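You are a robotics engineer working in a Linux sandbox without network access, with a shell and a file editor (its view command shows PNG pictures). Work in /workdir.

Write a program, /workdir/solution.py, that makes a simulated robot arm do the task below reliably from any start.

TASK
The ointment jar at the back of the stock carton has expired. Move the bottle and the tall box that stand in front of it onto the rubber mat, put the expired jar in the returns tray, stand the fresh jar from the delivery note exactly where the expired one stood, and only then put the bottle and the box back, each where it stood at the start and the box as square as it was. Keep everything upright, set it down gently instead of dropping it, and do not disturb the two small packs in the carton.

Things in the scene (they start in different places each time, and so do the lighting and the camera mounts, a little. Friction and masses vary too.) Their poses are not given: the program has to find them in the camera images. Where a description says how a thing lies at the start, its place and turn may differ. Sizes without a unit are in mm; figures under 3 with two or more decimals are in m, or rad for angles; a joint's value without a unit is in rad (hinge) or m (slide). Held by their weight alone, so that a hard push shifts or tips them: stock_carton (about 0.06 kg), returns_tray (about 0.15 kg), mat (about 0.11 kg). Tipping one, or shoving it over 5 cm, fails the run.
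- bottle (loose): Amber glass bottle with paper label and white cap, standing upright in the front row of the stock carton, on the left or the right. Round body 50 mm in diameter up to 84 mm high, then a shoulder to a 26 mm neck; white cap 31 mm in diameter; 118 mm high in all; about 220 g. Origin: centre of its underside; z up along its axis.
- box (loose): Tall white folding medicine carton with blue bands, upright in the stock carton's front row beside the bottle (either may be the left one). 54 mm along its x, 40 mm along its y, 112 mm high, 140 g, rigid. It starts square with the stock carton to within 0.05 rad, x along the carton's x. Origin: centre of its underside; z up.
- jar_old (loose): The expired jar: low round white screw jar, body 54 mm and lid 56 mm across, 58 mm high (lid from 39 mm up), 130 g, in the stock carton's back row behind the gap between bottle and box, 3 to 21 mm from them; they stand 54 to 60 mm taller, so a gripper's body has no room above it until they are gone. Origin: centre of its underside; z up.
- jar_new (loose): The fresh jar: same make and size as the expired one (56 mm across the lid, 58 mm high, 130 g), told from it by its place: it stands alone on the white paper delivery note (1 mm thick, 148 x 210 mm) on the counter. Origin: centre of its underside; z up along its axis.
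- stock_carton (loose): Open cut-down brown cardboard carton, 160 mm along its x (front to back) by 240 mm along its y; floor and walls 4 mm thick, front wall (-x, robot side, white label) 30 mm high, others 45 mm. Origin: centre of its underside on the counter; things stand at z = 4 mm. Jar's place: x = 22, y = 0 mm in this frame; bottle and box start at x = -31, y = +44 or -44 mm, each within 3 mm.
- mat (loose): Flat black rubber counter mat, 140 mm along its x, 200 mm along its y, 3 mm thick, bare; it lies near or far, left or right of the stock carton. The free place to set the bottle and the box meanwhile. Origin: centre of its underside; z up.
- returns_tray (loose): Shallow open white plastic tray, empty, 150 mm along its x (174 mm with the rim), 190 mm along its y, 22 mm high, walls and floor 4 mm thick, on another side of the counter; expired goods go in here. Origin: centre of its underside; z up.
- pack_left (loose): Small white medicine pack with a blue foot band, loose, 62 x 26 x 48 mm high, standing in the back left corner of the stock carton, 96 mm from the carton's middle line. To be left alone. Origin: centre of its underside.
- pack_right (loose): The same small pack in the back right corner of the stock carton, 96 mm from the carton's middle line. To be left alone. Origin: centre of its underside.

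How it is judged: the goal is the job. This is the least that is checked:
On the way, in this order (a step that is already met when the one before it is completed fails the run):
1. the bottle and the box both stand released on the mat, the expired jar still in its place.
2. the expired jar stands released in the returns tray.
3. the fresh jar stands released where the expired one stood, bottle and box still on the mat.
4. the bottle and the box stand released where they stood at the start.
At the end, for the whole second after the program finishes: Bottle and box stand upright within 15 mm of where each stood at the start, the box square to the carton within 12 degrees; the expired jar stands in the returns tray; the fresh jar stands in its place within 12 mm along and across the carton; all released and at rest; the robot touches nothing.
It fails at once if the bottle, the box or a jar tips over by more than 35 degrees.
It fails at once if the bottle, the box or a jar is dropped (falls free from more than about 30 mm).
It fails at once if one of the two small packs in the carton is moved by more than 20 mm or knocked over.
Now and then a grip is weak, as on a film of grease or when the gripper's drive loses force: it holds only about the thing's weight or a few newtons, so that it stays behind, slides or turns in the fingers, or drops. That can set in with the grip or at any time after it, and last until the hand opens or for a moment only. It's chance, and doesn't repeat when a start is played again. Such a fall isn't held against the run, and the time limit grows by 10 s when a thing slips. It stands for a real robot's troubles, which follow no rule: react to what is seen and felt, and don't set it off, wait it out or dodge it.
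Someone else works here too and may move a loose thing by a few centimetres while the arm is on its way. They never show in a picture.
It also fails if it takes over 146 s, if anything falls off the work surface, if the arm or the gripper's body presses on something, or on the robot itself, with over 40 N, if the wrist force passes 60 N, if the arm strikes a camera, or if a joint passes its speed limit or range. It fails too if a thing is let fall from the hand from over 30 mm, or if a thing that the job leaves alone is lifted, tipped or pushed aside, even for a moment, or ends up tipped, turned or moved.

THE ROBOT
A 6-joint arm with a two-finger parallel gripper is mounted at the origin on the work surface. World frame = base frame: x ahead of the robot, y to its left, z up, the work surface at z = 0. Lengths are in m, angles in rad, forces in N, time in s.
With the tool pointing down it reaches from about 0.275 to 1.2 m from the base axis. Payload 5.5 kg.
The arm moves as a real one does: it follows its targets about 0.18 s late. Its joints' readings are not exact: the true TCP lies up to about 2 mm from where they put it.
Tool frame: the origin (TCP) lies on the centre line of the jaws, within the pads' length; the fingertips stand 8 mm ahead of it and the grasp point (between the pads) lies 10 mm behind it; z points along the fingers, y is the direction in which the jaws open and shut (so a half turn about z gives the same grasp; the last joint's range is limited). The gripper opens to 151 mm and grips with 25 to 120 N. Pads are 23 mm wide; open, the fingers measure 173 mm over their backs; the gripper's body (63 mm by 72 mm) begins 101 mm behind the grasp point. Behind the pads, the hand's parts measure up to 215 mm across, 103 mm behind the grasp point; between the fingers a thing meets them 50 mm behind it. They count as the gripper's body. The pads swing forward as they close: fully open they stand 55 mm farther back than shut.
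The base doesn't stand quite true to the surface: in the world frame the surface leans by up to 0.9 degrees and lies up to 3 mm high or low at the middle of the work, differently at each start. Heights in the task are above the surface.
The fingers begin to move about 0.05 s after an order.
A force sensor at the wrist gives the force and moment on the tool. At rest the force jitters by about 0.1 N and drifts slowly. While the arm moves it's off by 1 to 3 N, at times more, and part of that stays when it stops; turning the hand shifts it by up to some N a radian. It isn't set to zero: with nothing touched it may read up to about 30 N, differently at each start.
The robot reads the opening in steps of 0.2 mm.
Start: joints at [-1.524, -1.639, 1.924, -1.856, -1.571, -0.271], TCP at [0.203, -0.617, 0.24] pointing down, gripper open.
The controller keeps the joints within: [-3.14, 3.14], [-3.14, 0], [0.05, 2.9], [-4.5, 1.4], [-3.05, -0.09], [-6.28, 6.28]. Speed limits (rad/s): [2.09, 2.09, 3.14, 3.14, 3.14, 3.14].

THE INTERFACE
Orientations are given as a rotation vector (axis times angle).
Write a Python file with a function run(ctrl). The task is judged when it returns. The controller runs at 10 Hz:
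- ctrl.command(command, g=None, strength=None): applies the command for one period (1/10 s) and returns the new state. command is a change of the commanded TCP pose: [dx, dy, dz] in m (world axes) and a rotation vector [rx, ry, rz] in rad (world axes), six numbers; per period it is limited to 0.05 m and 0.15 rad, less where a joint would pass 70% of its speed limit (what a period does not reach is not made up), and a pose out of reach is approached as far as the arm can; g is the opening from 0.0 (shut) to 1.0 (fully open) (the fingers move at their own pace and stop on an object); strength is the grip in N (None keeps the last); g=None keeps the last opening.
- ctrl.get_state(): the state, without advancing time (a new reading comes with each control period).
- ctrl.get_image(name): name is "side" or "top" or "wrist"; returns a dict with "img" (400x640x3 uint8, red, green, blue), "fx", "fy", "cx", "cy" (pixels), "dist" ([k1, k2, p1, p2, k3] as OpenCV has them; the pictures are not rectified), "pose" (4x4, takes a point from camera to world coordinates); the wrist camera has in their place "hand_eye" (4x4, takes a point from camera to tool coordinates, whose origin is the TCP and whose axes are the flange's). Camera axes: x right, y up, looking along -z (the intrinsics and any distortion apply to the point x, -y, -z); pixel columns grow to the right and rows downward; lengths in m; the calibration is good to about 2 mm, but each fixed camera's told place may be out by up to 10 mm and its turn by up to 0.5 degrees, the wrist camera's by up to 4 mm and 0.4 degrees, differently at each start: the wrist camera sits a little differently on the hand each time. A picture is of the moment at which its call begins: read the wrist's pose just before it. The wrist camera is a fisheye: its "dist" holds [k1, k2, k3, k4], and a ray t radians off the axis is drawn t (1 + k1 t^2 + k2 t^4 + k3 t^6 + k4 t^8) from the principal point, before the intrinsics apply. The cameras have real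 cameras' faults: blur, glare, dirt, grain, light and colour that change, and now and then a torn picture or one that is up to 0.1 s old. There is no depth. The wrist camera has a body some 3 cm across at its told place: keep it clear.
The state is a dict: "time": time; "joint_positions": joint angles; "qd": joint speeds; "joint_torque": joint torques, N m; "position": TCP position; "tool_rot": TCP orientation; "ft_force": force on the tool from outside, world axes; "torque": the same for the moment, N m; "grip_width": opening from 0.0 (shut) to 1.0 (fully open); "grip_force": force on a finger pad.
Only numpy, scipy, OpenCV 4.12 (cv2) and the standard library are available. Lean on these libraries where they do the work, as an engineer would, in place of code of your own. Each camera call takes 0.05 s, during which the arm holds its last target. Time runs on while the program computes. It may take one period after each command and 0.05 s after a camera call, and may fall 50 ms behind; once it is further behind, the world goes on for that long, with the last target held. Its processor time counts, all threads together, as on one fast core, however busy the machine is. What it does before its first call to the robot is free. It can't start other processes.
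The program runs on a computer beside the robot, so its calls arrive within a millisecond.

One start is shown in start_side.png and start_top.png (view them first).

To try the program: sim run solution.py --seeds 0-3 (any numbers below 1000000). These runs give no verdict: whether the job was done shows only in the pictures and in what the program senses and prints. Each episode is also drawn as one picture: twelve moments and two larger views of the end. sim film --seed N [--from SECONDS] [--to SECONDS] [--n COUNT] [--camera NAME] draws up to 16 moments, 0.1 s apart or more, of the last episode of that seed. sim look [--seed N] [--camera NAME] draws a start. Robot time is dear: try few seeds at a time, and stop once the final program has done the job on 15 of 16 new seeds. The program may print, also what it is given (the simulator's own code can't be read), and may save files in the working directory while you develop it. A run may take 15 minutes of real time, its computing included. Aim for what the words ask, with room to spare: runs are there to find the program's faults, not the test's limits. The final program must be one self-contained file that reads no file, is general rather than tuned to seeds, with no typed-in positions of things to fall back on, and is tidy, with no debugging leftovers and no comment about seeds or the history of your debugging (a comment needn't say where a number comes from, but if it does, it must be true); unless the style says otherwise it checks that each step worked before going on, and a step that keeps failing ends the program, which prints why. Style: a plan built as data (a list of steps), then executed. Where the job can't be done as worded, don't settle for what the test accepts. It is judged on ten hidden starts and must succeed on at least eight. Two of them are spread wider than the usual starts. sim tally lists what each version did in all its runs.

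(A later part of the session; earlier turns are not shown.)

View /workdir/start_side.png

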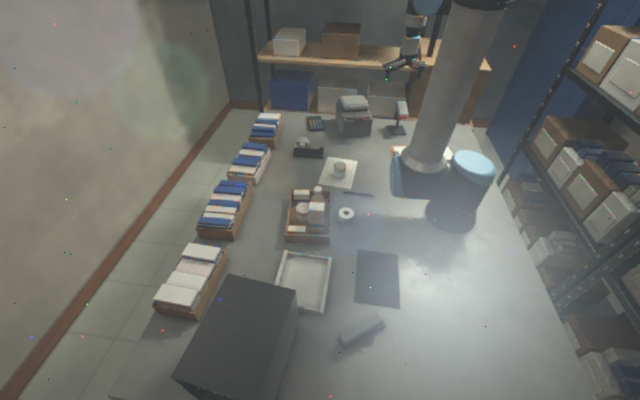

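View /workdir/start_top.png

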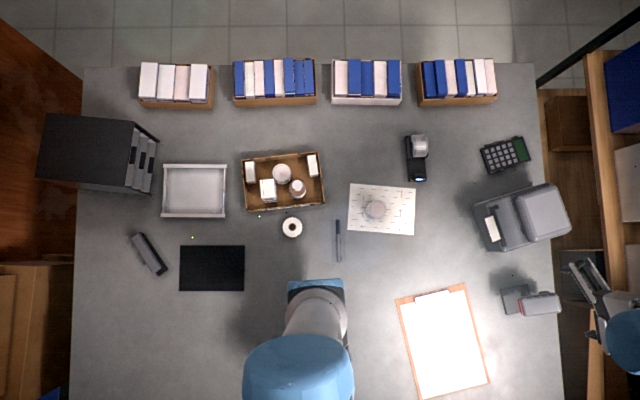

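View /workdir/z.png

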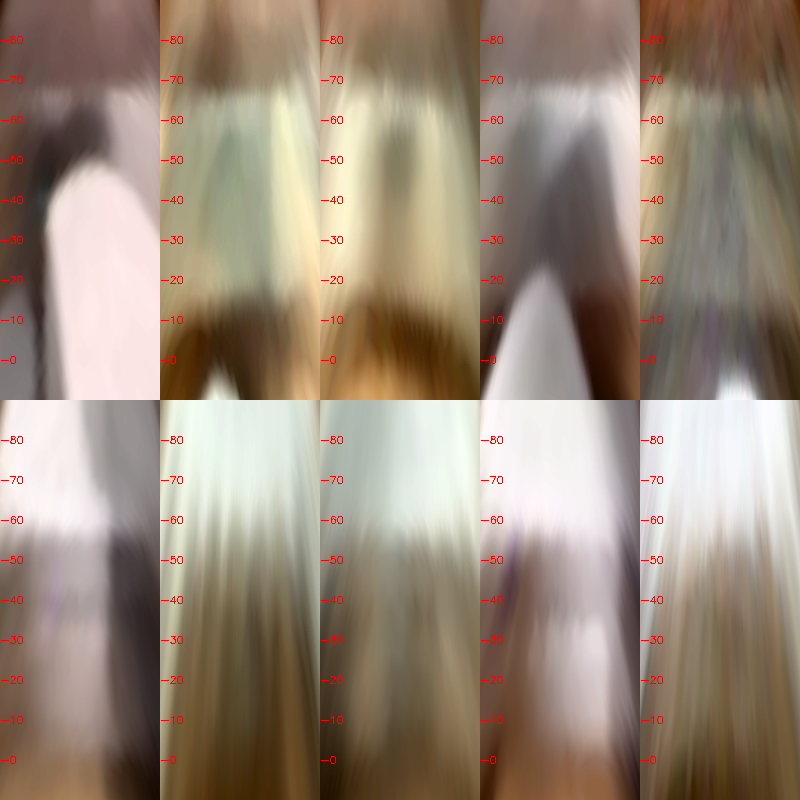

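```bash
cd /workdir; cat > solution.py <<'E'
"""Swap the expired ointment jar in the stock carton for the fresh one.

Everything is found with the wrist camera, by fitting edge models of the things to its pictures.
The job is the list PLAN at the end; each step checks its result and is tried again if that is wrong.
"""
import itertools
from dataclasses import dataclass, replace

import cv2
import numpy as np
from scipy import fft
from scipy.optimize import least_squares
from scipy.spatial import cKDTree
from scipy.spatial.transform import Rotation

cv2.setNumThreads(1)
MM = 1e-3


class StepFailed(Exception):
    """An attempt did not work; it may be tried again."""


# ---------------------------------------------------------------- geometry

def frame(position=(0, 0, 0), rotvec=(0, 0, 0)):
    pose = np.eye(4)
    pose[:3, :3] = cv2.Rodrigues(np.array(rotvec, float))[0]
    pose[:3, 3] = position
    return pose


def raised(pose, dz):
    return frame((0, 0, dz)) @ pose


def pointing_down(position, yaw):
    return frame(position, (0, 0, yaw)) @ np.diag([1.0, -1, -1, 1])


def yaw_of(pose):
    return np.arctan2(pose[1, 0], pose[0, 0])


def turn_between(start, end):
    return Rotation.from_matrix(end[:3, :3] @ start[:3, :3].T).as_rotvec()


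def apply(pose, points):
    return points @ pose[:3, :3].T + pose[:3, 3]


def turned(xy, yaw):
    c, s = np.cos(yaw), np.sin(yaw)
    return np.asarray(xy) @ np.array([[c, s], [-s, c]])


def wrap(angle, period=2 * np.pi):
    return (angle + period / 2) % period - period / 2


def rectangle(dx, dy, x=0, y=0):
    """Corners in m, counter-clockwise, from sizes in mm."""
    return (np.array([[1, 1], [-1, 1], [-1, -1], [1, -1]]) * (dx / 2, dy / 2) + (x, y)) * MM


def circle(diameter, n=40):
    angle = np.arange(n) * 2 * np.pi / n
    return np.c_[np.cos(angle), np.sin(angle)] * diameter / 2 * MM


def prism(corners, low, high):
    """A convex solid as rows (n, d) with n.p <= d inside, 1 mm undersize; heights in mm."""
    side = np.roll(corners, -1, 0) - corners
    normal = np.c_[side[:, 1], -side[:, 0]] / np.linalg.norm(side, axis=1)[:, None]
    walls = np.c_[normal, np.zeros(len(side)), (normal * corners).sum(1) - MM]
    return np.vstack([walls, [0, 0, 1, (high - 1) * MM], [0, 0, -1, -(low + 1) * MM]])


def hidden(solid, eye, points):
    """Which of the sight lines from eye to points pass through the solid."""
    rate = (points - eye) @ solid[:, :3].T + 1e-12
    t = (solid[:, 3] - solid[:, :3] @ eye) / rate
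    enter = np.where(rate < 0, t, 0).max(1)
    leave = np.where(rate > 0, t, 1).min(1)
    return np.maximum(enter, 0) < np.minimum(leave, 1)


# ---------------------------------------------------------------- models of the things

# The columns of an edge point; its contrast says how the inner side compares with the outer.
POINT, INWARD, ALONG, CONTRAST, WEIGHT = slice(0, 3), slice(3, 6), slice(6, 9), 9, 10
LIGHTER, MOSTLY_LIGHTER, ANY, DARKER = 1, 0.3, 0, -1
FAINT = 0.4                     # the weight of edges that often do not show


def edge(corners, height, contrast=ANY, weight=1.0, spacing=4, closed=True):
    """Edge points along a level polygon; height and spacing in mm."""
    rows = []
    for a, b in list(zip(corners, np.roll(corners, -1, 0)))[:None if closed else -1]:
        length = np.linalg.norm(b - a)
        n = max(1, round(length / (spacing * MM)))
        u, v = (b - a) / length
        for t in (np.arange(n) + 0.5) / n:
            rows.append([*(a + t * (b - a)), height * MM, -v, u, 0, u, v, 0, contrast, weight])
    return np.array(rows)


@dataclass
class Shape:
    outline: np.ndarray         # corners of the top face
    height: float               # of the top face
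    edges: np.ndarray
    solids: tuple = ()
    cue: tuple = None           # what sets it off from the counter, as (brightness, brownness)
    round: bool = False


def carton_rim(dx, dy):
    corners = np.roll(rectangle(dx, dy), 2, 0)
    return np.vstack([edge(corners, 45, spacing=8, closed=False), edge(corners[[3, 0]], 30, spacing=8, closed=False)])


JAR = Shape(circle(56), 58 * MM,
            np.vstack([edge(circle(56), 58, MOSTLY_LIGHTER), edge(circle(54), 0, weight=FAINT)]),
            (prism(circle(56, 16), 39, 58), prism(circle(54, 16), 0, 41)), round=True)
BOTTLE = Shape(circle(31), 118 * MM,
               np.vstack([edge(circle(31, 32), 118, MOSTLY_LIGHTER), edge(circle(50), 68), edge(circle(50), 14)]),
               (prism(circle(31, 16), 84, 118), prism(circle(50, 16), 0, 86)), round=True)
BOX = Shape(rectangle(54, 40), 112 * MM,
            np.vstack([edge(rectangle(54, 40), 112, MOSTLY_LIGHTER), edge(rectangle(54, 40), 0, weight=FAINT)]),
            (prism(rectangle(54, 40), 0, 112),))
PACK = Shape(rectangle(62, 26), 48 * MM, edge(rectangle(62, 26), 48, LIGHTER, spacing=6),
             (prism(rectangle(62, 26), 0, 48),))
MAT = Shape(rectangle(140, 200), 3 * MM, edge(rectangle(140, 200), 3, DARKER, spacing=8), cue=(-1, 0))
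NOTE = Shape(rectangle(148, 210), 1 * MM, edge(rectangle(148, 210), 1, LIGHTER, spacing=8), cue=(1, 0))
TRAY = Shape(rectangle(170, 191), 22 * MM,
             np.vstack([edge(rectangle(170, 191), 22, LIGHTER, spacing=8),
                        edge(rectangle(142, 181), 22, DARKER, spacing=8)]), cue=(1, 0))
CARTON = Shape(rectangle(160, 240), 40 * MM, np.vstack([carton_rim(161, 241), carton_rim(151, 231)]),
               (prism(rectangle(4, 240, x=78), 0, 45), prism(rectangle(4, 240, x=-78), 0, 30),
                prism(rectangle(160, 4, y=118), 0, 45), prism(rectangle(160, 4, y=-118), 0, 45)), cue=(0, 1))

MAX_OPENING = 151 * MM


def fingertips(opening):
    """How far ahead of the TCP the fingertips stand: the pads swing back on an arc as they open."""
    half, full, back = opening / 2, MAX_OPENING / 2, 55 * MM
    radius = (full ** 2 + back ** 2) / (2 * back)
    return 8 * MM - radius + np.sqrt(radius ** 2 - half ** 2)


def hand_solids(opening):
    """Generous outlines of palm, fingers and links in the tool frame, to mask them in pictures."""
    half, tip = opening / 2 / MM, fingertips(opening) / MM
    solids = [prism(rectangle(36, 2 * half + 90), -200, -110)]
    for side in (1, -1):
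        solids.append(prism(rectangle(32, 16, y=side * (half + 8)), tip - 60, tip + 4))
        solids.append(prism(rectangle(44, 46, y=side * (half + 23)), -130, tip - 42))
    return solids


def finger_points(opening):
    """Points on the fingers and their knuckles in the tool frame, to keep them clear of things."""
    half, tip = opening / 2, fingertips(opening)
    return np.array([(x * depth * MM, side * (half + out * MM), tip - back * MM)
                     for depth, out, back in ((12, 0, 0), (12, 11, 0), (16, 24, 36), (18, 35, 46))
                     for side in (1, -1) for x in (-1, 0, 1)])


# ---------------------------------------------------------------- vision

def sample(image, pixels):
    pixels = pixels.astype(np.float32)
    return cv2.remap(image, pixels[..., 0], pixels[..., 1], cv2.INTER_LINEAR, borderMode=cv2.BORDER_REPLICATE)


class View:
    """The median of three wrist pictures, as brightness and brownness, with the hand's pose."""

    def __init__(self, shots, tool, opening):
        shot = shots[0]
        self.tool, self.hand = tool, hand_solids(opening)
        self.hand_eye = shot["hand_eye"] @ np.diag([1.0, -1, -1, 1])
        self.focal, self.centre = np.array([shot["fx"], shot["fy"]]), np.array([shot["cx"], shot["cy"]])
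        self.distortion = np.r_[shot["dist"][3::-1], 1]
        a, b, c = (s["img"] for s in shots)
        rgb = cv2.medianBlur(np.maximum(np.minimum(a, b), np.minimum(np.maximum(a, b), c)), 3)
        red, green, blue = cv2.split(cv2.log(cv2.GaussianBlur(rgb.astype(np.float32), (0, 0), 0.9) + 20))
        self.image = cv2.merge([(red + green + blue) / 3, (red - blue) / 2])
        self.size = np.array(rgb.shape[1::-1])
        self.grain = max(0.002, float(np.median(np.abs(np.diff(self.image[::4, :, 0], axis=1)))))

    def camera(self, mount):
        """Camera pose (OpenCV axes), given the correction to the told mounting."""
        return self.tool @ self.hand_eye @ frame(mount[:3], mount[3:])

    def pixels(self, points):
        """Fisheye projection of points given in camera coordinates."""
        radius = np.hypot(points[..., 0], points[..., 1]) + 1e-12
        angle = np.arctan2(radius, points[..., 2])
        scale = angle * np.polyval(self.distortion, angle ** 2) / radius
        return points[..., :2] * scale[..., None] * self.focal + self.centre

    def colours(self, camera, points):
        return sample(self.image, self.pixels(apply(np.linalg.inv(camera), points)))

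    def sees(self, camera, points, occluders=()):
        pixels = self.pixels(apply(np.linalg.inv(camera), points))
        seen = ((pixels > 4) & (pixels < self.size - 5)).all(1)
        for pose, solids in [(self.tool, self.hand), *occluders]:
            inverse = np.linalg.inv(pose)
            eye, local = apply(inverse, camera[:3, 3]), apply(inverse, points)
            for solid in solids:
                seen &= ~hidden(solid, eye, local)
        return seen

    def edge_points(self, camera, shape, pose, occluders):
        """The shape's edge points that this picture can show, their pixels and their inward normals."""
        rows = shape.edges[self.sees(camera, apply(pose, shape.edges[:, POINT]), occluders)]
        to_camera = np.linalg.inv(camera) @ pose
        at, inner, along = (self.pixels(apply(to_camera, rows[:, POINT] + MM * step))
                            for step in (0, rows[:, INWARD], rows[:, ALONG]))
        normal = (along - at)[:, ::-1] * (1, -1)
        normal *= (np.sign((normal * (inner - at)).sum(1)) / np.linalg.norm(normal, axis=1))[:, None]
        keep = rows[:, WEIGHT] > FAINT
        if keep.any():
            keep |= cKDTree(at[keep]).query(at)[0] > 7
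        return rows[keep], at[keep], normal[keep]

    def match(self, rows, at, normal, reach):
        """Seek each edge along its normal; returns the shifts in pixels and strengths from 0 to 1."""
        steps = np.arange(-reach - 1.5, reach + 1.6, 0.5)
        line = at[:, None] + steps[:, None] * normal[:, None]
        along = (normal[:, ::-1] * (1, -1))[:, None]
        profile = sum(sample(self.image, line + k * along) for k in (-3, -1, 1, 3)) / 4
        slope = (profile[:, 4:] - profile[:, :-4]) / 2
        contrast = rows[:, [CONTRAST]]
        response = contrast * slope[..., 0] + (1 - abs(contrast)) * np.linalg.norm(slope, axis=2)
        before, middle, after, steps = response[:, :-2], response[:, 1:-1], response[:, 2:], steps[3:-3]
        strength = np.where((middle >= before) & (middle > after) & (middle > 0),
                            middle ** 2 / (middle ** 2 + (2 * self.grain) ** 2), 0)
        best = np.arange(len(at)), (np.sqrt(abs(middle)) * strength * np.exp(-(steps / reach) ** 2)).argmax(1)
        bend = np.minimum(before[best] - 2 * middle[best] + after[best], -1e-9)
        return steps[best[1]] + np.clip(0.25 * (before[best] - after[best]) / bend, -0.25, 0.25), strength[best]


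def fit(views, shapes, model, spread, occluders=(), reaches=(5, 3, 2)):
    """Fit a parametric scene to the edges in the views.

    model(parameters) gives the camera mount correction and one pose per shape; the parameters are
    expected to lie within about spread of zero. Returns them and, for each shape, the share of its
    main edges that the pictures confirm.
    """
    spread = np.asarray(spread, float)
    x = np.zeros(len(spread))

    def matches(reach):
        mount, poses = model(x * spread)
        blocking = [*occluders, *((pose, shape.solids) for pose, shape in zip(poses, shapes) if shape.solids)]
        for i, view in enumerate(views):
            for j, (shape, pose) in enumerate(zip(shapes, poses)):
                rows, at, normal = view.edge_points(view.camera(mount), shape, pose, blocking)
                if len(rows):
                    yield (np.full(len(rows), i), np.full(len(rows), j), rows, at, normal,
                           *view.match(rows, at, normal, reach))

    for reach in reaches:
        found = list(matches(reach))
        if not found:
            return x * spread, np.zeros(len(shapes))
        view_of, shape_of, rows, at, normal, shift, strength = map(np.concatenate, zip(*found))
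        points = np.c_[rows[:, POINT], np.ones(len(rows))]

        def misses(x):
            mount, poses = model(x * spread)
            to_camera = np.linalg.inv([view.camera(mount) for view in views])[:, None, :3] @ np.array(poses)
            pixels = views[0].pixels(np.einsum("nij,nj->ni", to_camera[view_of, shape_of], points))
            return ((pixels - at) * normal).sum(1) - shift

        def residuals(x):
            return np.r_[0.5 * rows[:, WEIGHT] * strength * np.arcsinh(misses(x) / (0.2 * reach)), x]

        x = least_squares(residuals, x, max_nfev=5, ftol=1e-3).x
    confirmed = strength * (abs(misses(x)) < 1.2)
    scores = []
    for j, shape in enumerate(shapes):
        main = (shape_of == j) & (rows[:, WEIGHT] > FAINT)
        scores.append(confirmed[main].sum() / max(main.sum(), 0.35 * (shape.edges[:, WEIGHT] > FAINT).sum()))
    return x * spread, np.array(scores)


def search(views, mount, shape, height, centre, reach, yaws, cell, occluders=(), count=4):
    """Best matches (x, y, yaw) of the shape's top outline in the pictures, laid flat at its height."""
    margin = int(np.linalg.norm(shape.outline, axis=1).max() / cell) + 3
    nx, ny = np.broadcast_to(np.asarray(reach) / cell, 2).astype(int) + margin
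    x, y = np.meshgrid(centre[0] + cell * np.arange(-nx, nx + 1), centre[1] + cell * np.arange(-ny, ny + 1))
    grid = np.dstack([x, y, height(x, y)])
    coarse = grid[::4, ::4]
    # Slopes are complex numbers; where the sign of the contrast is unknown, squaring them drops it.
    slopes, cover = np.zeros(x.shape, np.complex64), np.zeros(x.shape, np.float32)
    for view in views:
        camera = view.camera(mount)
        seen = view.sees(camera, coarse.reshape(-1, 3), occluders).reshape(coarse.shape[:2])
        seen = cv2.resize(seen.astype(np.float32), x.shape[::-1])
        flat = cv2.GaussianBlur(view.colours(camera, grid), (0, 0), 0.8)
        slope = (cv2.Sobel(flat, -1, 1, 0) + 1j * cv2.Sobel(flat, -1, 0, 1)) / 8
        if shape.cue:
            slope = shape.cue[0] * slope[..., 0] + shape.cue[1] * slope[..., 1]
            slopes += seen * slope / (abs(slope) + 4 * view.grain)
        else:
            slopes += seen * (slope ** 2).sum(2) / ((abs(slope) ** 2).sum(2) + (3 * view.grain) ** 2)
        cover += seen
    size = [fft.next_fast_len(n) for n in x.shape]
    spectrum = fft.fft2(slopes / np.maximum(cover, 1), size)
    rows = edge(shape.outline, 0, spacing=cell / MM)
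    scores = []
    for yaw in yaws:
        template = np.zeros(size, np.complex64)
        column, row = np.round(turned(rows[:, :2], yaw) / cell).astype(int).T
        np.add.at(template, (row, column), (turned(rows[:, INWARD][:, :2], yaw) @ [1, 1j]) ** (1 if shape.cue else 2))
        scores.append(fft.ifft2(spectrum * fft.fft2(template).conj()).real[:x.shape[0], :x.shape[1]])
    inner = np.s_[margin:-margin, margin:-margin]
    best_yaw, score, x, y = np.argmax(scores, 0)[inner], np.max(scores, 0)[inner], x[inner], y[inner]
    peaks = np.argwhere(score == cv2.dilate(score, np.ones((9, 9))))
    peaks = peaks[np.argsort(-score[tuple(peaks.T)])[:count]]
    return [(x[r, c], y[r, c], yaws[best_yaw[r, c]]) for r, c in peaks]


# ---------------------------------------------------------------- what is known of the scene

WORK_MIDDLE, WORK_REACH = np.array([0.53, 0.0]), np.array([0.32, 0.52])     # the part of the counter searched
FLOOR = {None: 0, "carton": 4 * MM, "tray": 4 * MM, "mat": 3 * MM, "note": 1 * MM}
SURE, LIKELY = 0.75, 0.55       # shares of a thing's edges that the pictures confirm


@dataclass
class Thing:
    shape: Shape
    xy: np.ndarray
    yaw: float
    support: str = None
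    score: float = 0.0

    def to_world(self, local):
        return self.xy + turned(local, self.yaw)

    def to_local(self, xy):
        return turned(xy - self.xy, -self.yaw)

    def covers(self, xy, margin=0):
        return (abs(self.to_local(xy)) < self.shape.outline.max(0) - margin).all()


class Scene:
    """The things, the lie of the counter and the wrist camera's true mounting."""

    def __init__(self):
        self.things = {}
        self.mount = np.zeros(6)
        self.counter = np.zeros(3)      # height at the middle of the work, slopes along x and y
        self.height_doubt = 5 * MM

    def height(self, x, y, counter=None):
        level, slope_x, slope_y = self.counter if counter is None else counter
        return level + slope_x * (x - WORK_MIDDLE[0]) + slope_y * (y - WORK_MIDDLE[1])

    def pose(self, thing, dx=0, dy=0, dz=0, turn=0, counter=None):
        counter = self.counter if counter is None else counter
        x, y = thing.xy + (dx, dy)
        z = self.height(x, y, counter) + FLOOR[thing.support] + dz
        return frame((x, y, z), (counter[2], -counter[1], 0)) @ frame(rotvec=(0, 0, thing.yaw + turn))

    def solids(self, *but):
        return [(self.pose(thing), thing.shape.solids) for name, thing in self.things.items()
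                if name not in but and thing.shape.solids]

    def clearance(self, points, *but):
        """Roughly the least distance from the points to any thing not named."""
        return min((apply(np.linalg.inv(pose), points) @ solid[:, :3].T - solid[:, 3]).max(1).min() - MM
                   for pose, solids in self.solids(*but) for solid in solids)

    def contents(self, support):
        return [name for name, thing in self.things.items() if thing.support == support]

    def support_at(self, xy):
        return next((name for name in FLOOR if name in self.things and self.things[name].covers(xy)), None)

    def refined(self, thing, views, occluders=()):
        """A copy of the thing, pulled onto the edges near it and scored."""
        spread = [6 * MM, 6 * MM, self.height_doubt, 0 if thing.shape.round else 0.08]
        change, scores = fit(views, [thing.shape], lambda p: (self.mount, [self.pose(thing, *p)]), spread, occluders)
        return replace(thing, xy=thing.xy + change[:2], yaw=thing.yaw + change[3], score=scores[0])

    def stands_out(self, thing, views):
        """Whether a thing with a cue is as much darker, lighter or browner than the counter as it should be."""
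        if not thing.shape.cue:
            return True
        rows = edge(thing.shape.outline, 0, spacing=10)
        steps = []
        for view in views:
            camera = view.camera(self.mount)
            rings = np.array([apply(self.pose(thing), rows[:, POINT] + d * MM * rows[:, INWARD]) for d in (25, -25)])
            inside, outside = view.colours(camera, rings) @ thing.shape.cue
            steps.extend((inside - outside)[view.sees(camera, rings[0]) & view.sees(camera, rings[1])])
        return len(steps) > 0 and np.median(steps) > 0.03

    def candidates(self, thing, views, reach, turn, cell, occluders=()):
        """Refined poses of the thing within reach and turn of its present one."""
        shape = thing.shape
        step = 2 * cell / np.linalg.norm(shape.outline, axis=1).max()
        yaws = thing.yaw + (np.zeros(1) if shape.round else np.arange(-turn, turn, step))
        top = FLOOR[thing.support] + shape.height
        places = search(views, self.mount, shape, lambda x, y: self.height(x, y) + top,
                        thing.xy, reach, yaws, cell, occluders)
        found = [self.refined(replace(thing, xy=np.array([x, y]), yaw=yaw), views, occluders) for x, y, yaw in places]
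        return [other for other in found if self.stands_out(other, views)]

    def locate(self, name, views, reach=0.07, occluders=()):
        """Update a thing from the pictures, seeking it within reach if it has moved. True if it was seen."""
        old = self.things[name]
        occluders = [*self.solids(name), *occluders]
        best = self.refined(old, views, occluders)
        if best.score < SURE and reach:
            turn, cell = (0.4, 2.5 * MM) if name in FLOOR else (np.pi / 2, 1.5 * MM)
            for other in self.candidates(old, views, reach, turn, cell, occluders):
                if other.score > best.score + 0.05:
                    best = other
        print("   ", name, np.round((best.xy - old.xy) / MM, 1), round(best.yaw - old.yaw, 3), round(best.score, 2))  # DEV
        if best.score < LIKELY:
            return False
        self.things[name] = best
        if np.linalg.norm(best.xy - old.xy) > 4 * MM:
            for thing in (self.things[n] for n in self.contents(name)):
                thing.xy, thing.yaw = best.to_world(old.to_local(thing.xy)), thing.yaw + best.yaw - old.yaw
        return True

    def calibrate(self, views, reaches):
        """Adjust camera mount, counter and all things together to pictures taken from several sides."""
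        things = list(self.things.values())
        spread = [3 * MM] * 3 + [0.005, 0.005, 0.01] + [3 * MM, 0.01, 0.01]
        for thing in things:
            spread += [6 * MM, 6 * MM, 0 if thing.shape.round else 0.05]

        def model(p):
            return self.mount + p[:6], [self.pose(thing, dx, dy, 0, turn, self.counter + p[6:9])
                                        for thing, (dx, dy, turn) in zip(things, p[9:].reshape(-1, 3))]

        change, scores = fit(views, [thing.shape for thing in things], model, spread, reaches=reaches)
        self.mount, self.counter = self.mount + change[:6], self.counter + change[6:9]
        for thing, (dx, dy, turn), score in zip(things, change[9:].reshape(-1, 3), scores):
            thing.xy, thing.yaw, thing.score = thing.xy + (dx, dy), thing.yaw + turn, score
        print("mount", self.mount, "counter", self.counter, {n: round(t.score, 2) for n, t in self.things.items()})  # DEV


# ---------------------------------------------------------------- the arm

PERIOD = 0.1
GRIP_FORCE, BUMP_FORCE, TOUCH_FORCE = 30, 10, 2.5


class Arm:
    def __init__(self, ctrl):
        self.ctrl = ctrl
        self.state = ctrl.get_state()
        self.target = self.tool
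        self.gripped = None             # the opening at which something is held

    @property
    def tool(self):
        return frame(self.state["position"], self.state["tool_rot"])

    @property
    def opening(self):
        return self.state["grip_width"] * MAX_OPENING

    def tick(self, target=None, opening=None):
        """Spend one period heading for the target, minding the grip."""
        target = self.target if target is None else target
        change = np.r_[target[:3, 3] - self.target[:3, 3], turn_between(self.target, target)]
        self.state = self.ctrl.command(change, None if opening is None else opening / MAX_OPENING, GRIP_FORCE)
        self.target = target
        if self.gripped and self.opening < self.gripped - 4 * MM:
            self.gripped = None
            raise StepFailed("it slipped in the fingers")

    def settle(self):
        for _ in range(12):
            if abs(self.state["qd"]).max() < 0.008:
                return
            self.tick()

    def move(self, goal, speed=0.45, opening=None, guarded=False, wait=True):
        """Go smoothly to the goal, swinging round the base; if guarded, back off from a bump."""
        start = self.target
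        ends = np.array([[np.hypot(*p[:2]), np.arctan2(p[1], p[0]), p[2]] for p in (start[:3, 3], goal[:3, 3])])
        swing, turn = ends[1, 1] - ends[0, 1], turn_between(start, goal)
        distance = np.hypot(np.linalg.norm((ends[1] - ends[0])[::2]), swing * ends[:, 0].max())
        duration = max(1.5 * distance / speed, np.sqrt(4 * distance), 1.3 * abs(swing),
                       1.1 * np.linalg.norm(turn), 0.8 * np.linalg.norm(turn - (0, 0, swing)))
        free = self.state["ft_force"]
        for t in np.linspace(0, 1, int(duration / PERIOD) + 2)[1:]:
            share = t * t * (3 - 2 * t)
            radius, angle, z = ends[0] + share * (ends[1] - ends[0])
            pose = frame(rotvec=share * turn) @ start
            pose[:3, 3] = radius * np.cos(angle), radius * np.sin(angle), z
            self.tick(pose, opening)
            if guarded and np.linalg.norm(self.state["ft_force"] - free) > BUMP_FORCE:
                self.tick(raised(self.tool, 10 * MM))
                raise StepFailed("the hand met something on the way down")
        if wait:
            self.settle()

    def rise_to(self, z, **options):
        if self.target[2, 3] < z - MM:
            self.move(raised(self.target, z - self.target[2, 3]), **options)

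    def touch_down(self, travel, step=0.6 * MM):
        """Creep down until the wrist feels the support. True if it did within the travel."""
        free = self.state["ft_force"][2]
        for _ in range(int(travel / step)):
            self.tick(raised(self.target, -step))
            if self.state["ft_force"][2] - free > TOUCH_FORCE:
                self.tick(raised(self.target, self.tool[2, 3] - self.target[2, 3]))
                return True
        return False

    def set_opening(self, opening=None):
        """Move the fingers and wait until they stop."""
        self.gripped = None
        self.tick(opening=opening)
        for _ in range(15):
            before = self.opening
            self.tick()
            if abs(self.opening - before) < 0.5 * MM:
                break

    def view(self):
        self.state = self.ctrl.get_state()
        return View([self.ctrl.get_image("wrist") for _ in range(3)], self.tool, self.opening)


# ---------------------------------------------------------------- the job

SURVEY_POINTS = [(0.47, -0.17, 0.55), (0.47, 0.21, 0.55), (0.70, 0.02, 0.55)]
TRAVEL_HEIGHT = 0.16            # of the empty hand's TCP, or of a held thing's underside, above the counter
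FINGER_ROOM = 12 * MM           # on either side of a thing
ATTEMPTS = 4

# Places in the frames of carton and mat; the left one where there are two.
JAR_PLACE, FRONT_PLACE, PACK_PLACE = np.array([22, 0]) * MM, np.array([-31, 44]) * MM, np.array([39, 96]) * MM
MAT_PLACE = np.array([0, 55]) * MM

# Height of the fingertips above each thing's underside when it is gripped.
TIP_HEIGHT = {"box": 77 * MM, "bottle": 60 * MM, "jar_old": 20 * MM, "jar_new": 20 * MM}


def grip_width(shape, turn):
    """The thing's width between the pads, with the hand turned so far against it."""
    if shape is BOX:
        return 40 * MM if abs(np.cos(turn)) > 0.7 else 54 * MM
    return 50 * MM if shape is BOTTLE else 56 * MM


@dataclass
class Held:
    name: str
    shape: Shape
    pose: np.ndarray            # in the tool frame


class Job:
    def __init__(self, ctrl):
        self.arm, self.scene = Arm(ctrl), Scene()
        self.things = self.scene.things
        self.survey_views, self.carton_views = [], []
        self.home = {}                  # each thing's place and turn in the carton's frame
        self.held = None

    # -- looking

    def above(self, xy, height, yaw):
        return pointing_down((*xy, self.scene.height(*xy) + height), yaw)

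    def rise(self, height=TRAVEL_HEIGHT, **options):
        """Go straight up until the hand, or what it holds, is that high above the counter."""
        hanging = self.held.pose[2, 3] if self.held else 0
        self.arm.rise_to(self.scene.height(*self.arm.target[:2, 3]) + height + hanging, **options)

    def look_at(self, xy, yaw, height=0.22):
        """A picture with the place well clear of the fingers."""
        self.arm.move(self.above(xy + turned((0.01 - 0.1 * height, 0), yaw), height, yaw))
        return self.arm.view()

    def survey(self):
        """Take pictures of the whole counter and find the carton in them."""
        self.rise(0.36, opening=MAX_OPENING, wait=False)
        self.survey_views = []
        for point in SURVEY_POINTS:
            self.arm.move(pointing_down(point, 0))
            self.survey_views.append(self.arm.view())
        self.things["carton"] = max(self.sightings("carton", CARTON), key=lambda thing: thing.score)

    def sightings(self, name, shape):
        found = self.scene.candidates(Thing(shape, WORK_MIDDLE, 0), self.survey_views, WORK_REACH, np.pi / 2, 4 * MM)
        print(name, [(np.round(t.xy, 3), round(t.yaw, 2), round(t.score, 2)) for t in found])  # DEV
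        found = [thing for thing in found if thing.score > 0.35]
        if not found:
            raise StepFailed(f"the {name} is not to be seen")
        return found

    def take_stock(self):
        """Measure what stands in the carton from two sides, which also calibrates the camera."""
        carton = self.things["carton"]
        views = self.carton_views = [self.look_at(carton.xy, carton.yaw + turn) for turn in (np.pi / 2, 0)]
        for name in self.scene.contents("carton"):
            del self.things[name]
        if not self.scene.locate("carton", views[1:]):
            raise StepFailed("the carton is not to be seen")
        carton = self.things["carton"]

        def found(shape, place):
            return self.scene.refined(Thing(shape, carton.to_world(place), carton.yaw, "carton"), views[1:])

        rows = {side: (found(BOTTLE, FRONT_PLACE * (1, side)), found(BOX, FRONT_PLACE * (1, -side)))
                for side in (1, -1)}
        side = max(rows, key=lambda s: rows[s][0].score + rows[s][1].score)
        self.things.update(bottle=rows[side][0], box=rows[side][1], jar_old=found(JAR, JAR_PLACE),
                           pack_left=found(PACK, PACK_PLACE), pack_right=found(PACK, PACK_PLACE * (1, -1)))
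        places = {"box": FRONT_PLACE * (1, -side), "bottle": FRONT_PLACE * (1, side), "jar_old": JAR_PLACE}
        for name in places:
            if not self.scene.locate(name, views[1:], reach=0.04):
                raise StepFailed(f"the {name} is not to be seen in the carton")
        self.scene.calibrate(self.survey_views + views, reaches=(10, 6, 3))
        for name, stated in places.items():
            thing = self.things[name]
            place, turn = carton.to_local(thing.xy), wrap(thing.yaw - carton.yaw, np.pi)
            # A thing well off its stated place has been moved since the start.
            self.home[name] = (place, turn) if abs(place - stated).max() < 6 * MM else (stated, 0)
        self.home["jar_new"] = self.home["jar_old"]
        print("home", self.home)  # DEV

    def map_counter(self):
        """Find tray, note, mat and fresh jar in the survey pictures, and from them the lie of the counter."""
        shapes = {"tray": TRAY, "note": NOTE, "mat": MAT}
        layouts = [layout for layout in itertools.product(*(self.sightings(*item) for item in shapes.items()))
                   if all(np.linalg.norm(a.xy - b.xy) > 0.11
                          for a, b in itertools.combinations((*layout, self.things["carton"]), 2))]
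        if not layouts:
            raise StepFailed("tray, note and mat cannot be told apart")
        self.things.update(zip(shapes, max(layouts, key=lambda layout: sum(thing.score for thing in layout))))
        self.things["jar_new"] = Thing(JAR, self.things["note"].xy, 0, "note")
        self.scene.locate("jar_new", self.survey_views, reach=0.09)
        self.scene.calibrate(self.survey_views + self.carton_views, reaches=(4, 2))
        self.scene.height_doubt = 1 * MM

    def update(self, support, views, but=None):
        """Look again at a support and the goods on it. True if the support was seen."""
        held = [(views[0].tool @ self.held.pose, self.held.shape.solids)] if self.held else []
        seen = self.scene.locate(support, views, occluders=held)
        for name in self.scene.contents(support):
            if name in TIP_HEIGHT and name != but:
                self.scene.locate(name, views, occluders=held)
        return seen

    def find(self, name, views):
        """Update a thing that should stand below the hand; if it is not there, draw back and seek it."""
        if not self.scene.locate(name, views):
            self.rise(0.2, opening=MAX_OPENING, wait=False)
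            views = [self.look_at(self.things[name].xy, yaw_of(self.arm.target), 0.3)]
            if not self.scene.locate(name, views, reach=0.15):
                raise StepFailed(f"the {name} is not to be seen standing")
        self.things[name].support = self.scene.support_at(self.things[name].xy)

    def check_hold(self, view):
        """See whether the held thing has slid or turned between the pads, and note it. True if it has."""
        held = self.held

        def shifted(x, y, slide, tilt):
            return frame((x, y, slide), (0, tilt, 0)) @ held.pose

        def tried(slide, tilt):
            start = np.array([0, 0, slide, tilt])
            change, scores = fit([view], [held.shape], lambda p: (self.scene.mount, [view.tool @ shifted(*start + p)]),
                                 [1 * MM, 1 * MM, 3 * MM, 0.03])
            return scores[0], start + change

        score, change = tried(0, 0)
        first = score  # DEV
        if score < 0.65:
            slides = np.arange(7, 60 if held.shape is BOTTLE else 36, 7) * MM
            other = max((tried(slide, 0) for slide in slides), key=lambda result: result[0])
            if other[0] > max(score + 0.15, LIKELY):
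                score, change = other
        print("    hold", held.name, np.round(change / MM, 1), round(first, 2), round(score, 2))  # DEV
        if score < LIKELY or (abs(change[2]) < 3.5 * MM and abs(change[3]) < 0.06):
            return False
        held.pose = shifted(*change)
        return True

    # -- picking

    def roomiest(self, poses, opening, *but):
        """Of the hand poses, one that leaves the open fingers room and is as square to the carton as may be."""
        def merit(pose):
            room = self.scene.clearance(apply(pose, finger_points(opening(pose))), *but)
            return min(room, 6 * MM) - 1 * MM * abs(wrap(yaw_of(pose) - self.things["carton"].yaw))

        return max(poses, key=merit)

    def grasp(self, name):
        """The hand's pose for gripping the thing, and the thing's width between the pads."""
        thing, square = self.things[name], self.things["carton"].yaw
        if thing.shape.round:
            yaws = square + np.radians(np.arange(-90, 91, 15))
        else:
            yaws = square + wrap(thing.yaw - square + np.array([0, np.pi / 2]), np.pi)

        def width(yaw):
            return grip_width(thing.shape, yaw - thing.yaw)

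        base = self.scene.pose(thing)
        poses = [pointing_down(base[:3, 3] + base[:3, 2] * (TIP_HEIGHT[name] + fingertips(width(yaw))), yaw)
                 for yaw in yaws]
        pose = self.roomiest(poses, lambda pose: width(yaw_of(pose)) + 2 * FINGER_ROOM, name)
        return pose, width(yaw_of(pose))

    def approach(self, name):
        """Come down over the thing, looking from high and from close, since it may have been moved."""
        close = False
        pose, width = self.grasp(name)
        for _ in range(8):
            height = self.things[name].shape.height + 0.025 if close else TRAVEL_HEIGHT
            self.arm.move(self.above(pose[:2, 3], height, yaw_of(pose)), 0.25 if close else 0.45,
                          width + 2 * FINGER_ROOM)
            views = [self.arm.view()]
            if not close and self.things[name].support in ("carton", "mat"):
                self.update(self.things[name].support, views, but=name)
            self.find(name, views)
            pose, width = self.grasp(name)
            off = np.linalg.norm(pose[:2, 3] - self.arm.target[:2, 3])
            in_line = off < (4 if close else 12) * MM and abs(wrap(yaw_of(pose) - yaw_of(self.arm.target))) < 0.15
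            if in_line and close:
                return pose, width
            close = in_line
            if not in_line:
                self.rise(wait=False)
        raise StepFailed(f"the {name} does not stay where it was seen")

    def pick(self, name):
        pose, width = self.approach(name)
        self.arm.move(pose, 0.1, guarded=True)
        self.arm.set_opening(0)
        print("    grip", round(self.arm.opening / MM, 1), round(self.arm.state["grip_force"], 1))  # DEV
        if abs(self.arm.opening - width) > 4 * MM:
            opening = self.arm.opening
            self.let_go()
            raise StepFailed(f"the fingers closed to {opening / MM:.0f} mm, not {width / MM:.0f} mm")
        thing = self.things.pop(name)
        # The pads have squared the box to the hand.
        thing.yaw -= wrap(thing.yaw - yaw_of(pose), 2 * np.pi if thing.shape.round else np.pi / 2)
        self.held = Held(name, thing.shape, np.linalg.inv(pose) @ self.scene.pose(thing))
        self.arm.gripped = self.arm.opening
        self.arm.move(raised(pose, 12 * MM), 0.06)
        if self.check_hold(self.arm.view()):
            self.set_down(thing)
            raise StepFailed(f"the {name} did not rise with the hand")

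    # -- placing

    def place_of(self, name, shape, destination):
        """The thing as it should stand at the destination."""
        base = self.things[destination]
        place, turn = self.home[name]
        if destination == "tray":
            place = np.zeros(2)
        elif destination == "mat":
            place, turn = MAT_PLACE * np.sign(place[1]), 0
            for other in self.scene.contents("mat"):
                taken = base.to_local(self.things[other].xy)
                if np.linalg.norm(place - taken) < 0.1:
                    place = max(rectangle(60, 120), key=lambda corner: np.linalg.norm(corner - taken))
        return Thing(shape, base.to_world(place), base.yaw + turn, destination)

    def release_pose(self, goal):
        """The hand's pose that stands the held thing upright at the goal."""
        turns = np.radians(np.arange(-180, 180, 15 if goal.shape.round else 180))
        yaw = self.things["carton"].yaw if goal.shape.round else goal.yaw
        poses = [self.scene.pose(replace(goal, yaw=yaw + turn)) @ np.linalg.inv(self.held.pose) for turn in turns]
        return self.roomiest(poses, lambda pose: self.arm.opening + 2 * FINGER_ROOM)

    def put(self, destination):
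        """Carry the held thing over, looking from high and from close, and stand it there. Returns the goal."""
        name, shape = self.held.name, self.held.shape
        close = False
        goal = self.place_of(name, shape, destination)
        for _ in range(8):
            if close:
                self.arm.move(raised(self.release_pose(goal), 25 * MM), 0.2, guarded=True)
            else:
                self.rise(speed=0.3, wait=False)
                self.arm.move(raised(self.release_pose(goal), TRAVEL_HEIGHT), 0.4)
            view = self.arm.view()
            self.check_hold(view)
            if not self.update(destination, [view]) and not close:
                raise StepFailed(f"the {destination} is not to be seen")
            aim, goal = goal, self.place_of(name, shape, destination)
            in_line = np.linalg.norm(goal.xy - aim.xy) < (3 if destination == "carton" else 10) * MM
            if in_line and close:
                self.set_down(goal)
                return goal
            close = in_line
        raise StepFailed(f"the {destination} does not stay where it was seen")

    def set_down(self, goal):
        self.arm.move(raised(self.release_pose(goal), 3 * MM), 0.06, guarded=True)
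        touched = self.arm.touch_down(12 * MM)
        print("    touch", touched, round(((self.arm.tool @ self.held.pose)[2, 3] - self.scene.pose(goal)[2, 3]) / MM, 1))  # DEV
        self.things[self.held.name], self.held = replace(goal), None
        self.let_go()

    def let_go(self):
        self.arm.set_opening(min(self.arm.opening + 2 * FINGER_ROOM, MAX_OPENING))
        self.rise(speed=0.25)

    def check_placed(self, name, goal):
        thing, base = self.things[name], self.things[goal.support]
        if goal.support == "carton":
            off = np.linalg.norm(thing.xy - goal.xy)
            if off > 6 * MM or (not thing.shape.round and abs(wrap(thing.yaw - goal.yaw, np.pi)) > 0.1):
                raise StepFailed(f"the {name} stands {off / MM:.0f} mm from its place, or askew")
        elif not base.covers(thing.xy, 28 * MM):
            raise StepFailed(f"the {name} does not stand well within the {goal.support}")

    def transfer(self, name, destination):
        if not self.held:
            self.pick(name)
        goal = self.put(destination)
        self.find(name, [self.arm.view()])
        self.check_placed(name, goal)

    def recover(self):
        """After a failed attempt: see what the hand still holds, and draw clear."""
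        arm, held = self.arm, self.held
        if held:
            under = (arm.tool @ held.pose)
            arm.set_opening()
            arm.settle()
            if arm.opening > 15 * MM:
                arm.gripped = arm.opening
                self.check_hold(arm.view())
            else:
                xy = under[:2, 3]
                self.things[held.name] = Thing(held.shape, xy, yaw_of(under), self.scene.support_at(xy))
                self.held = None
        self.rise(speed=0.25)


PLAN = [
    ("survey the counter", Job.survey, ()),
    ("take stock of the carton", Job.take_stock, ()),
    ("find tray, note and mat", Job.map_counter, ()),
    ("box onto the mat", Job.transfer, ("box", "mat")),
    ("bottle onto the mat", Job.transfer, ("bottle", "mat")),
    ("expired jar into the returns tray", Job.transfer, ("jar_old", "tray")),
    ("fresh jar into its place", Job.transfer, ("jar_new", "carton")),
    ("bottle back into the carton", Job.transfer, ("bottle", "carton")),
    ("box back into the carton", Job.transfer, ("box", "carton")),
]


def run(ctrl):
    job = Job(ctrl)
    for title, action, arguments in PLAN:
        for attempt in range(ATTEMPTS):
            try:
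                if attempt:
                    job.recover()
                action(job, *arguments)
                break
            except StepFailed as trouble:
                print(f"{job.arm.state['time']:6.1f} s  {title}: {trouble}")
        else:
            print(f"Stopping: '{title}' failed {ATTEMPTS} times.")
            return
        print(f"{job.arm.state['time']:6.1f} s  done: {title}")
E
./go.sh 6,11
```

```text
seed 6: stopped at 106.25 s: the program stopped with an error, or used up its computing time (106.25 s, 5.75 s of it while the program computed)
  peaks (forces smoothed over 0.04 s; joint_speed as a share of its limit): {'wrist_N': 11.95, 'joint_speed': 0.41}
  printed:
    Traceback (most recent call last):
      File "/workdir/dev/rec.py", line 906, in run
        _pk.dump((r.shots,r.log),open(f,'wb')); print('REC',f)
        ~~~~~~~~^^^^^^^^^^^^^^^^^^^^^^^^^^^^^^
    OSError: [Errno 27] File too large
    carton [(array([0.674, 0.058]), -0.04, 0.66), (array([0.673, 0.02 ]), -0.05, 0.38), (array([0.707, 0.05 ]), -1.48, 0.36), (array([0.708, 0.013]), -1.59, 0.45)]
       7.1 s  done: survey the counter
        carton [ 0.1 -1.3] 0.007 0.75
        box [-0. -0.] -0.0 0.99
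        bottle [-0. -0.] 0.0 0.87
        jar_old [ 0. -0.] 0.0 1.0
    mount [-0.0013  0.002   0.0027  0.0015 -0.0017  0.014 ] counter [ 0.0019 -0.0064  0.005 ] {'carton': 0.68, 'bottle': 0.81, 'box': 0.92, 'jar_old': 1.0, 'pack_left': 0.94, 'pack_right': 0.94}
    home {'box': (array([-0.0333, -0.0418]), -0.006899338740236072), 'bottle': (array([-0.0328,  0.0441]), 0.013066660453567636), 'jar_old': (array([ 0.0222, -0.    ]), 0.013066660453567636), 'jar_new': (array([ 0.0222, -0.    ]), 0.013066660453567636)}
      12.5 s  done: take stock of the carton
    tray [(array([0.37 , 0.245]), 0.06, 0.9), (array([0.371, 0.221]), 0.05, 0.58)]
    note [(array([ 0.403, -0.209]), 0.22, 0.78), (array([0.377, 0.255]), 0.05, 0.49), (array([0.351, 0.253]), 0.05, 0.39), (array([0.379, 0.229]), 0.05, 0.5)]
    mat [(array([ 0.545, -0.275]), -0.03, 1.0), (array([0.602, 0.429]), -0.35, 0.31), (array([ 0.575, -0.306]), 1.54, 0.49)]
        jar_new [-1.9  1.5] 0.0 0.57
    mount [-0.0013  0.0023  0.0029  0.0021 -0.0015  0.0142] counter [ 0.0019 -0.0026  0.0037] {'carton': 0.76, 'bottle': 0.82, 'box': 0.93, 'jar_old': 1.0, 'pack_left': 0.91, 'pack_right': 0.93, 'tray': 0.89, 'note': 0.76, 'mat': 1.0, 'jar_new': 0.57}
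      12.5 s  done: find tray, note and mat
        carton [-0.1  0. ] 0.001 0.93
        bottle [-0.3  0.1] 0.0 0.83
        jar_old [-0.2 -0.5] 0.0 0.97
        box [-0.2  0.1] 0.002 0.98
        box [-0.1 -0.2] 0.004 0.97
        grip 39.2 30.8
        hold box [-0.1  0.   0.3 -5.5] 0.81 0.81
        hold box [ 0.5  0.3 -1.3 -6.7] 0.6 0.6
        mat [-0.9 -0.5] -0.002 1.0
        hold box [ 0.1 -0.  -0.1 -4.6] 0.74 0.74
        mat [-0.2  0.2] -0.002 1.0
        touch True 1.9
        box [1.3 0. ] -0.012 0.94
      28.1 s  done: box onto the mat
        carton [-0.   0.1] -0.001 0.95
        jar_old [0.  0.6] 0.0 1.0
        bottle [-0.  -0.1] 0.0 0.82
        bottle [-0.1 -0. ] 0.0 0.85
        grip 48.4 31.9
        hold bottle [-0.1  0.   0.7 -3.5] 0.71 0.71
        hold bottle [ 0.4  0.1 -0.9 -2.6] 0.64 0.64
        mat [ 0.3 -0.3] 0.001 0.99
        box [-0.3 -0.2] 0.007 0.95
        hold bottle [ 0.1  0.   0.2 -1. ] 0.7 0.7
        mat [-0.3  0.1] 0.001 1.0
        box [0.3 0. ] 0.004 0.68
        touch True 2.1
        bottle [ 1.1 -0.1] 0.0 0.75
      41.6 s  done: bottle onto the mat
        carton [ 0.2 -0. ] -0.001 0.91
        jar_old [-0.2 -0.4] 0.0 0.99
        jar_old [-0.6  0.2] 0.0 0.92
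        grip 55.1 31.7
        hold jar_old [-0.8 -0.2  2.5 -2.4] 0.86 0.86
        hold jar_old [-1.  -0.3  2.5  3.6] 0.83 0.83
        tray [-0.8  1.2] 0.003 0.87
        hold jar_old [-0.8 -0.4  3.7 22.5] 0.69 0.69
        tray [-0.  -0.5] 0.001 0.77
        touch True -0.4
        jar_old [ 1.2 -0.5] 0.0 0.51
        jar_old [  32.4 -154.9] 0.0 1.0
      57.4 s  expired jar into the returns tray: the jar_old does not stand well within the tray
        jar_old [  4.5 -11.4] 0.0 0.92
        jar_old [ 0.3 -0.9] 0.0 0.94
        jar_old [ 2.6 -1.2] 0.0 0.57
        grip 57.6 29.5
        hold jar_old [-0.8  1.6 28.1  7.3] 0.42 0.61
        touch False -8.1
      68.6 s  expired jar into the returns tray: the jar_old did not rise with the hand
        jar_old [ 2.5 -1.2] 0.0 0.94
        jar_old [ 2.8 -1.2] 0.0 0.52
        jar_old [-2.6  0.4] 0.0 1.0
        jar_old [ 2.5 -0.5] 0.0 0.99
        jar_old [ 2.7 -1.1] 0.0 0.55
        jar_old [-2.5  0.4] 0.0 1.0
        jar_old [ 2.5 -0.5] 0.0 0.99
        jar_old [ 3.1 -1.1] 0.0 0.52
        jar_old [-2.4  0.4] 0.0 1.0
        jar_old [ 2.4 -0.4] 0.0 0.99
        jar_old [ 2.8 -1.3] 0.0 0.55
        jar_old [-2.7  0.4] 0.0 1.0
      86.8 s  expired jar into the returns tray: the jar_old does not stay where it was seen
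        jar_old [ 2.7 -0.4] 0.0 0.99
        jar_old [ 2.7 -1.3] 0.0 0.55
        jar_old [-2.7  0.5] 0.0 1.0
        jar_old [ 2.6 -0.5] 0.0 0.99
        jar_old [ 3.  -1.3] 0.0 0.52
        jar_old [-2.5  0.5] 0.0 1.0
        jar_old [ 2.5 -0.5] 0.0 0.99
        jar_old [ 2.9 -1.1] 0.0 0.55
        jar_old [-2.6  0.5] 0.0 1.0
        jar_old [ 2.5 -0.5] 0.0 0.99
        jar_old [ 3.1 -0.9] 0.0 0.5
        jar_old [-2.5  0.4] 0.0 1.0
     106.1 s  expired jar into the returns tray: the jar_old does not stay where it was seen
    Stopping: 'expired jar into the returns tray' failed 4 times.
seed 11: stopped at 108.58 s: the program stopped with an error, or used up its computing time (108.58 s, 5.13 s of it while the program computed)
  peaks (forces smoothed over 0.04 s; joint_speed as a share of its limit): {'wrist_N': 35.86, 'joint_speed': 0.46}
  printed:
    Traceback (most recent call last):
      File "/workdir/dev/rec.py", line 906, in run
        _pk.dump((r.shots,r.log),open(f,'wb')); print('REC',f)
        ~~~~~~~~^^^^^^^^^^^^^^^^^^^^^^^^^^^^^^
    OSError: [Errno 27] File too large
    carton [(array([ 0.675, -0.079]), -0.18, 0.69), (array([ 0.669, -0.113]), -0.17, 0.53), (array([ 0.709, -0.126]), 1.38, 0.48), (array([ 0.72 , -0.048]), 1.34, 0.45)]
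       7.1 s  done: survey the counter
        carton [-2.2  0.5] 0.001 0.83
        box [ 0. -0.] -0.001 0.99
        bottle [-0.  0.] 0.0 0.92
        jar_old [-0. -0.] 0.0 1.0
    mount [-0.0005 -0.0005 -0.0023 -0.0006 -0.008   0.0102] counter [-0.002   0.0034 -0.0033] {'carton': 0.73, 'bottle': 0.9, 'box': 0.96, 'jar_old': 0.99, 'pack_left': 0.93, 'pack_right': 0.88}
    home {'box': (array([-0.0313,  0.0438]), -0.035181318269355), 'bottle': (array([-0.033 , -0.0427]), 0.011709269833586777), 'jar_old': (array([ 0.0218, -0.0003]), 0.011709269833586777), 'jar_new': (array([ 0.0218, -0.0003]), 0.011709269833586777)}
      12.2 s  done: take stock of the carton
    tray [(array([ 0.569, -0.329]), 0.0, 0.84), (array([ 0.569, -0.293]), 0.0, 0.49), (array([ 0.607, -0.318]), -1.57, 0.25), (array([0.628, 0.262]), -0.44, 0.18)]
    note [(array([0.636, 0.269]), -0.44, 0.99), (array([ 0.581, -0.339]), 0.0, 0.5), (array([ 0.581, -0.313]), 0.0, 0.52), (array([ 0.557, -0.339]), 0.0, 0.39)]
    mat [(array([ 0.407, -0.174]), -0.06, 1.0), (array([ 0.411, -0.118]), -0.06, 0.57), (array([ 0.403, -0.238]), -0.05, 0.5), (array([ 0.853, -0.443]), 0.04, 0.69)]
        jar_new [-11.4 -16.9] 0.0 0.84
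    mount [-0.0004 -0.0001 -0.0026  0.0001 -0.0084  0.0106] counter [-0.0025  0.0146 -0.0044] {'carton': 0.87, 'bottle': 0.9, 'box': 0.96, 'jar_old': 0.99, 'pack_left': 0.96, 'pack_right': 0.88, 'tray': 0.88, 'note': 0.99, 'mat': 1.0, 'jar_new': 0.8}
      12.2 s  done: find tray, note and mat
        carton [-0.2  0.2] 0.0 0.96
        bottle [-0.1  0. ] 0.0 0.94
        jar_old [ 0.1 -0. ] 0.0 1.0
        box [ 0.5 -0.1] -0.002 1.0
        box [-0.1  0. ] -0.004 0.97
        grip 39.2 30.7
        hold box [-0.1  0.  -0.9 -7.9] 0.81 0.81
        hold box [ 0.3  0.1 -1.7 -5.4] 0.89 0.89
        mat [-0.4  0.1] -0.001 1.0
        hold box [ 0.3  0.1 -1.5 -6.2] 0.85 0.85
        mat [0.1 0.1] 0.0 0.98
        touch True 2.8
        box [ 0.2 -0.9] -0.005 0.73
      27.3 s  done: box onto the mat
        carton [-0.1  0. ] -0.001 0.91
        jar_old [-0.3 -0.3] 0.0 0.97
        bottle [-0.2  0.6] 0.0 0.95
        bottle [0. 0.] 0.0 0.94
        grip 48.2 32.3
        hold bottle [ 0.3  0.   0.1 -7.1] 0.87 0.87
        hold bottle [ 0.5  0.1 -0.6 -2. ] 0.79 0.79
        mat [-0.2  0.2] 0.0 1.0
        box [0.1 1. ] 0.01 1.0
        hold bottle [ 0.4  0.1 -0.4 -6.9] 0.78 0.78
        mat [0.1 0.1] -0.001 1.0
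        box [-0.3  1.4] -0.004 0.9
        touch True 2.7
        bottle [ 0.7 -0.1] 0.0 0.81
      39.8 s  done: bottle onto the mat
        carton [ 0.5 -0.1] 0.001 0.9
        jar_old [-0.2  0.3] 0.0 1.0
        jar_old [-0.5  0.1] 0.0 1.0
        grip 55.1 31.7
        hold jar_old [-0.3 -0.1  2.3 -3.7] 0.8 0.8
        hold jar_old [-0.2 -0.1  1.1 -4.2] 0.85 0.85
        tray [-0.7 -0.3] -0.0 0.95
        hold jar_old [-0.3 -0.3  2.5 11.4] 0.72 0.72
        tray [-0.1  0.2] -0.001 0.91
        touch True 1.5
        jar_old [0.1 0.1] 0.0 0.58
      52.8 s  done: expired jar into the returns tray
        jar_new [-0.   0.6] 0.0 0.72
        jar_new [-0.3 -0.7] 0.0 0.58
        grip 55.1 31.7
        hold jar_new [ -0.5  -0.1   0.8 -23.2] 0.51 0.51
        hold jar_new [-0.5  0.1  0.7 -5.1] 0.82 0.82
        carton [ 0.2 -0. ] -0.0 0.99
        hold jar_new [-0.5  0.   0.9 -6.9] 0.67 0.67
        carton [-0.3  0.1] -0.0 0.96
        touch True -0.2
        jar_new [ 0.5 -0.3] 0.0 1.0
      67.5 s  done: fresh jar into its place
        mat [0. 0.] -0.001 1.0
        box [ 0.2 -1.1] 0.006 0.91
        bottle [0.1 0.1] 0.0 0.85
        bottle [-0.2  0.3] 0.0 0.82
        grip 48.4 31.9
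        hold bottle [ 0.4 -0.1 -2.6 -7.5] 0.76 0.76
        hold bottle [ 0.6  0.  -2.6 -2.6] 0.88 0.88
        carton [-0.  -0.2] -0.0 0.97
        jar_new [ 0.2 -0.5] 0.0 1.0
        hold bottle [ 0.2 -0.  -2.  -3.8] 0.89 0.89
        carton [0.1 0.1] 0.001 0.87
        jar_new [0.2 0. ] 0.0 0.84
        touch True -2.2
        bottle [0.7 0. ] 0.0 0.92
      80.8 s  done: bottle back into the carton
        mat [ 0.1 -0.3] 0.001 1.0
        box [-0.  -1.1] -0.012 0.75
        box [-0.2 -0.1] -0.01 0.75
        grip 39.5 29.7
        hold box [ 0.7  0.1 -4.  -6.7] 0.76 0.76
        touch True 3.9
      88.9 s  box back into the carton: the box did not rise with the hand
        mat [-0.   0.1] 0.0 1.0
        box [ 0.3 -0.2] -0.006 0.75
        box [-0.  -0.1] -0.008 0.73
        grip 39.5 29.6
        hold box [ 0.6  0.1 -3.7 -5.8] 0.71 0.71
        touch True 3.7
      95.4 s  box back into the carton: the box did not rise with the hand
        mat [-0. -0.] -0.001 1.0
        box [ 0.4 -0.4] 0.002 0.73
        box [-0.1 -0.1] -0.005 0.75
        grip 39.5 29.5
        hold box [ 0.7  0.1 -3.6 -7.1] 0.82 0.82
        touch True 3.7
     102.1 s  box back into the carton: the box did not rise with the hand
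        mat [0. 0.] 0.0 1.0
        box [ 0.3 -0.1] -0.005 0.73
        box [-0.1 -0.1] -0.005 0.73
        grip 39.5 29.5
        hold box [ 0.7 -0.  -3.5 -5.3] 0.75 0.75
        touch True 3.6
     108.6 s  box back into the carton: the box did not rise with the hand
    Stopping: 'box back into the carton' failed 4 times.
seed 6 drawn, picture: /workdir/pics/film_8_6.png
seed 11 drawn, picture: /workdir/pics/film_8_11.png
2 run
```

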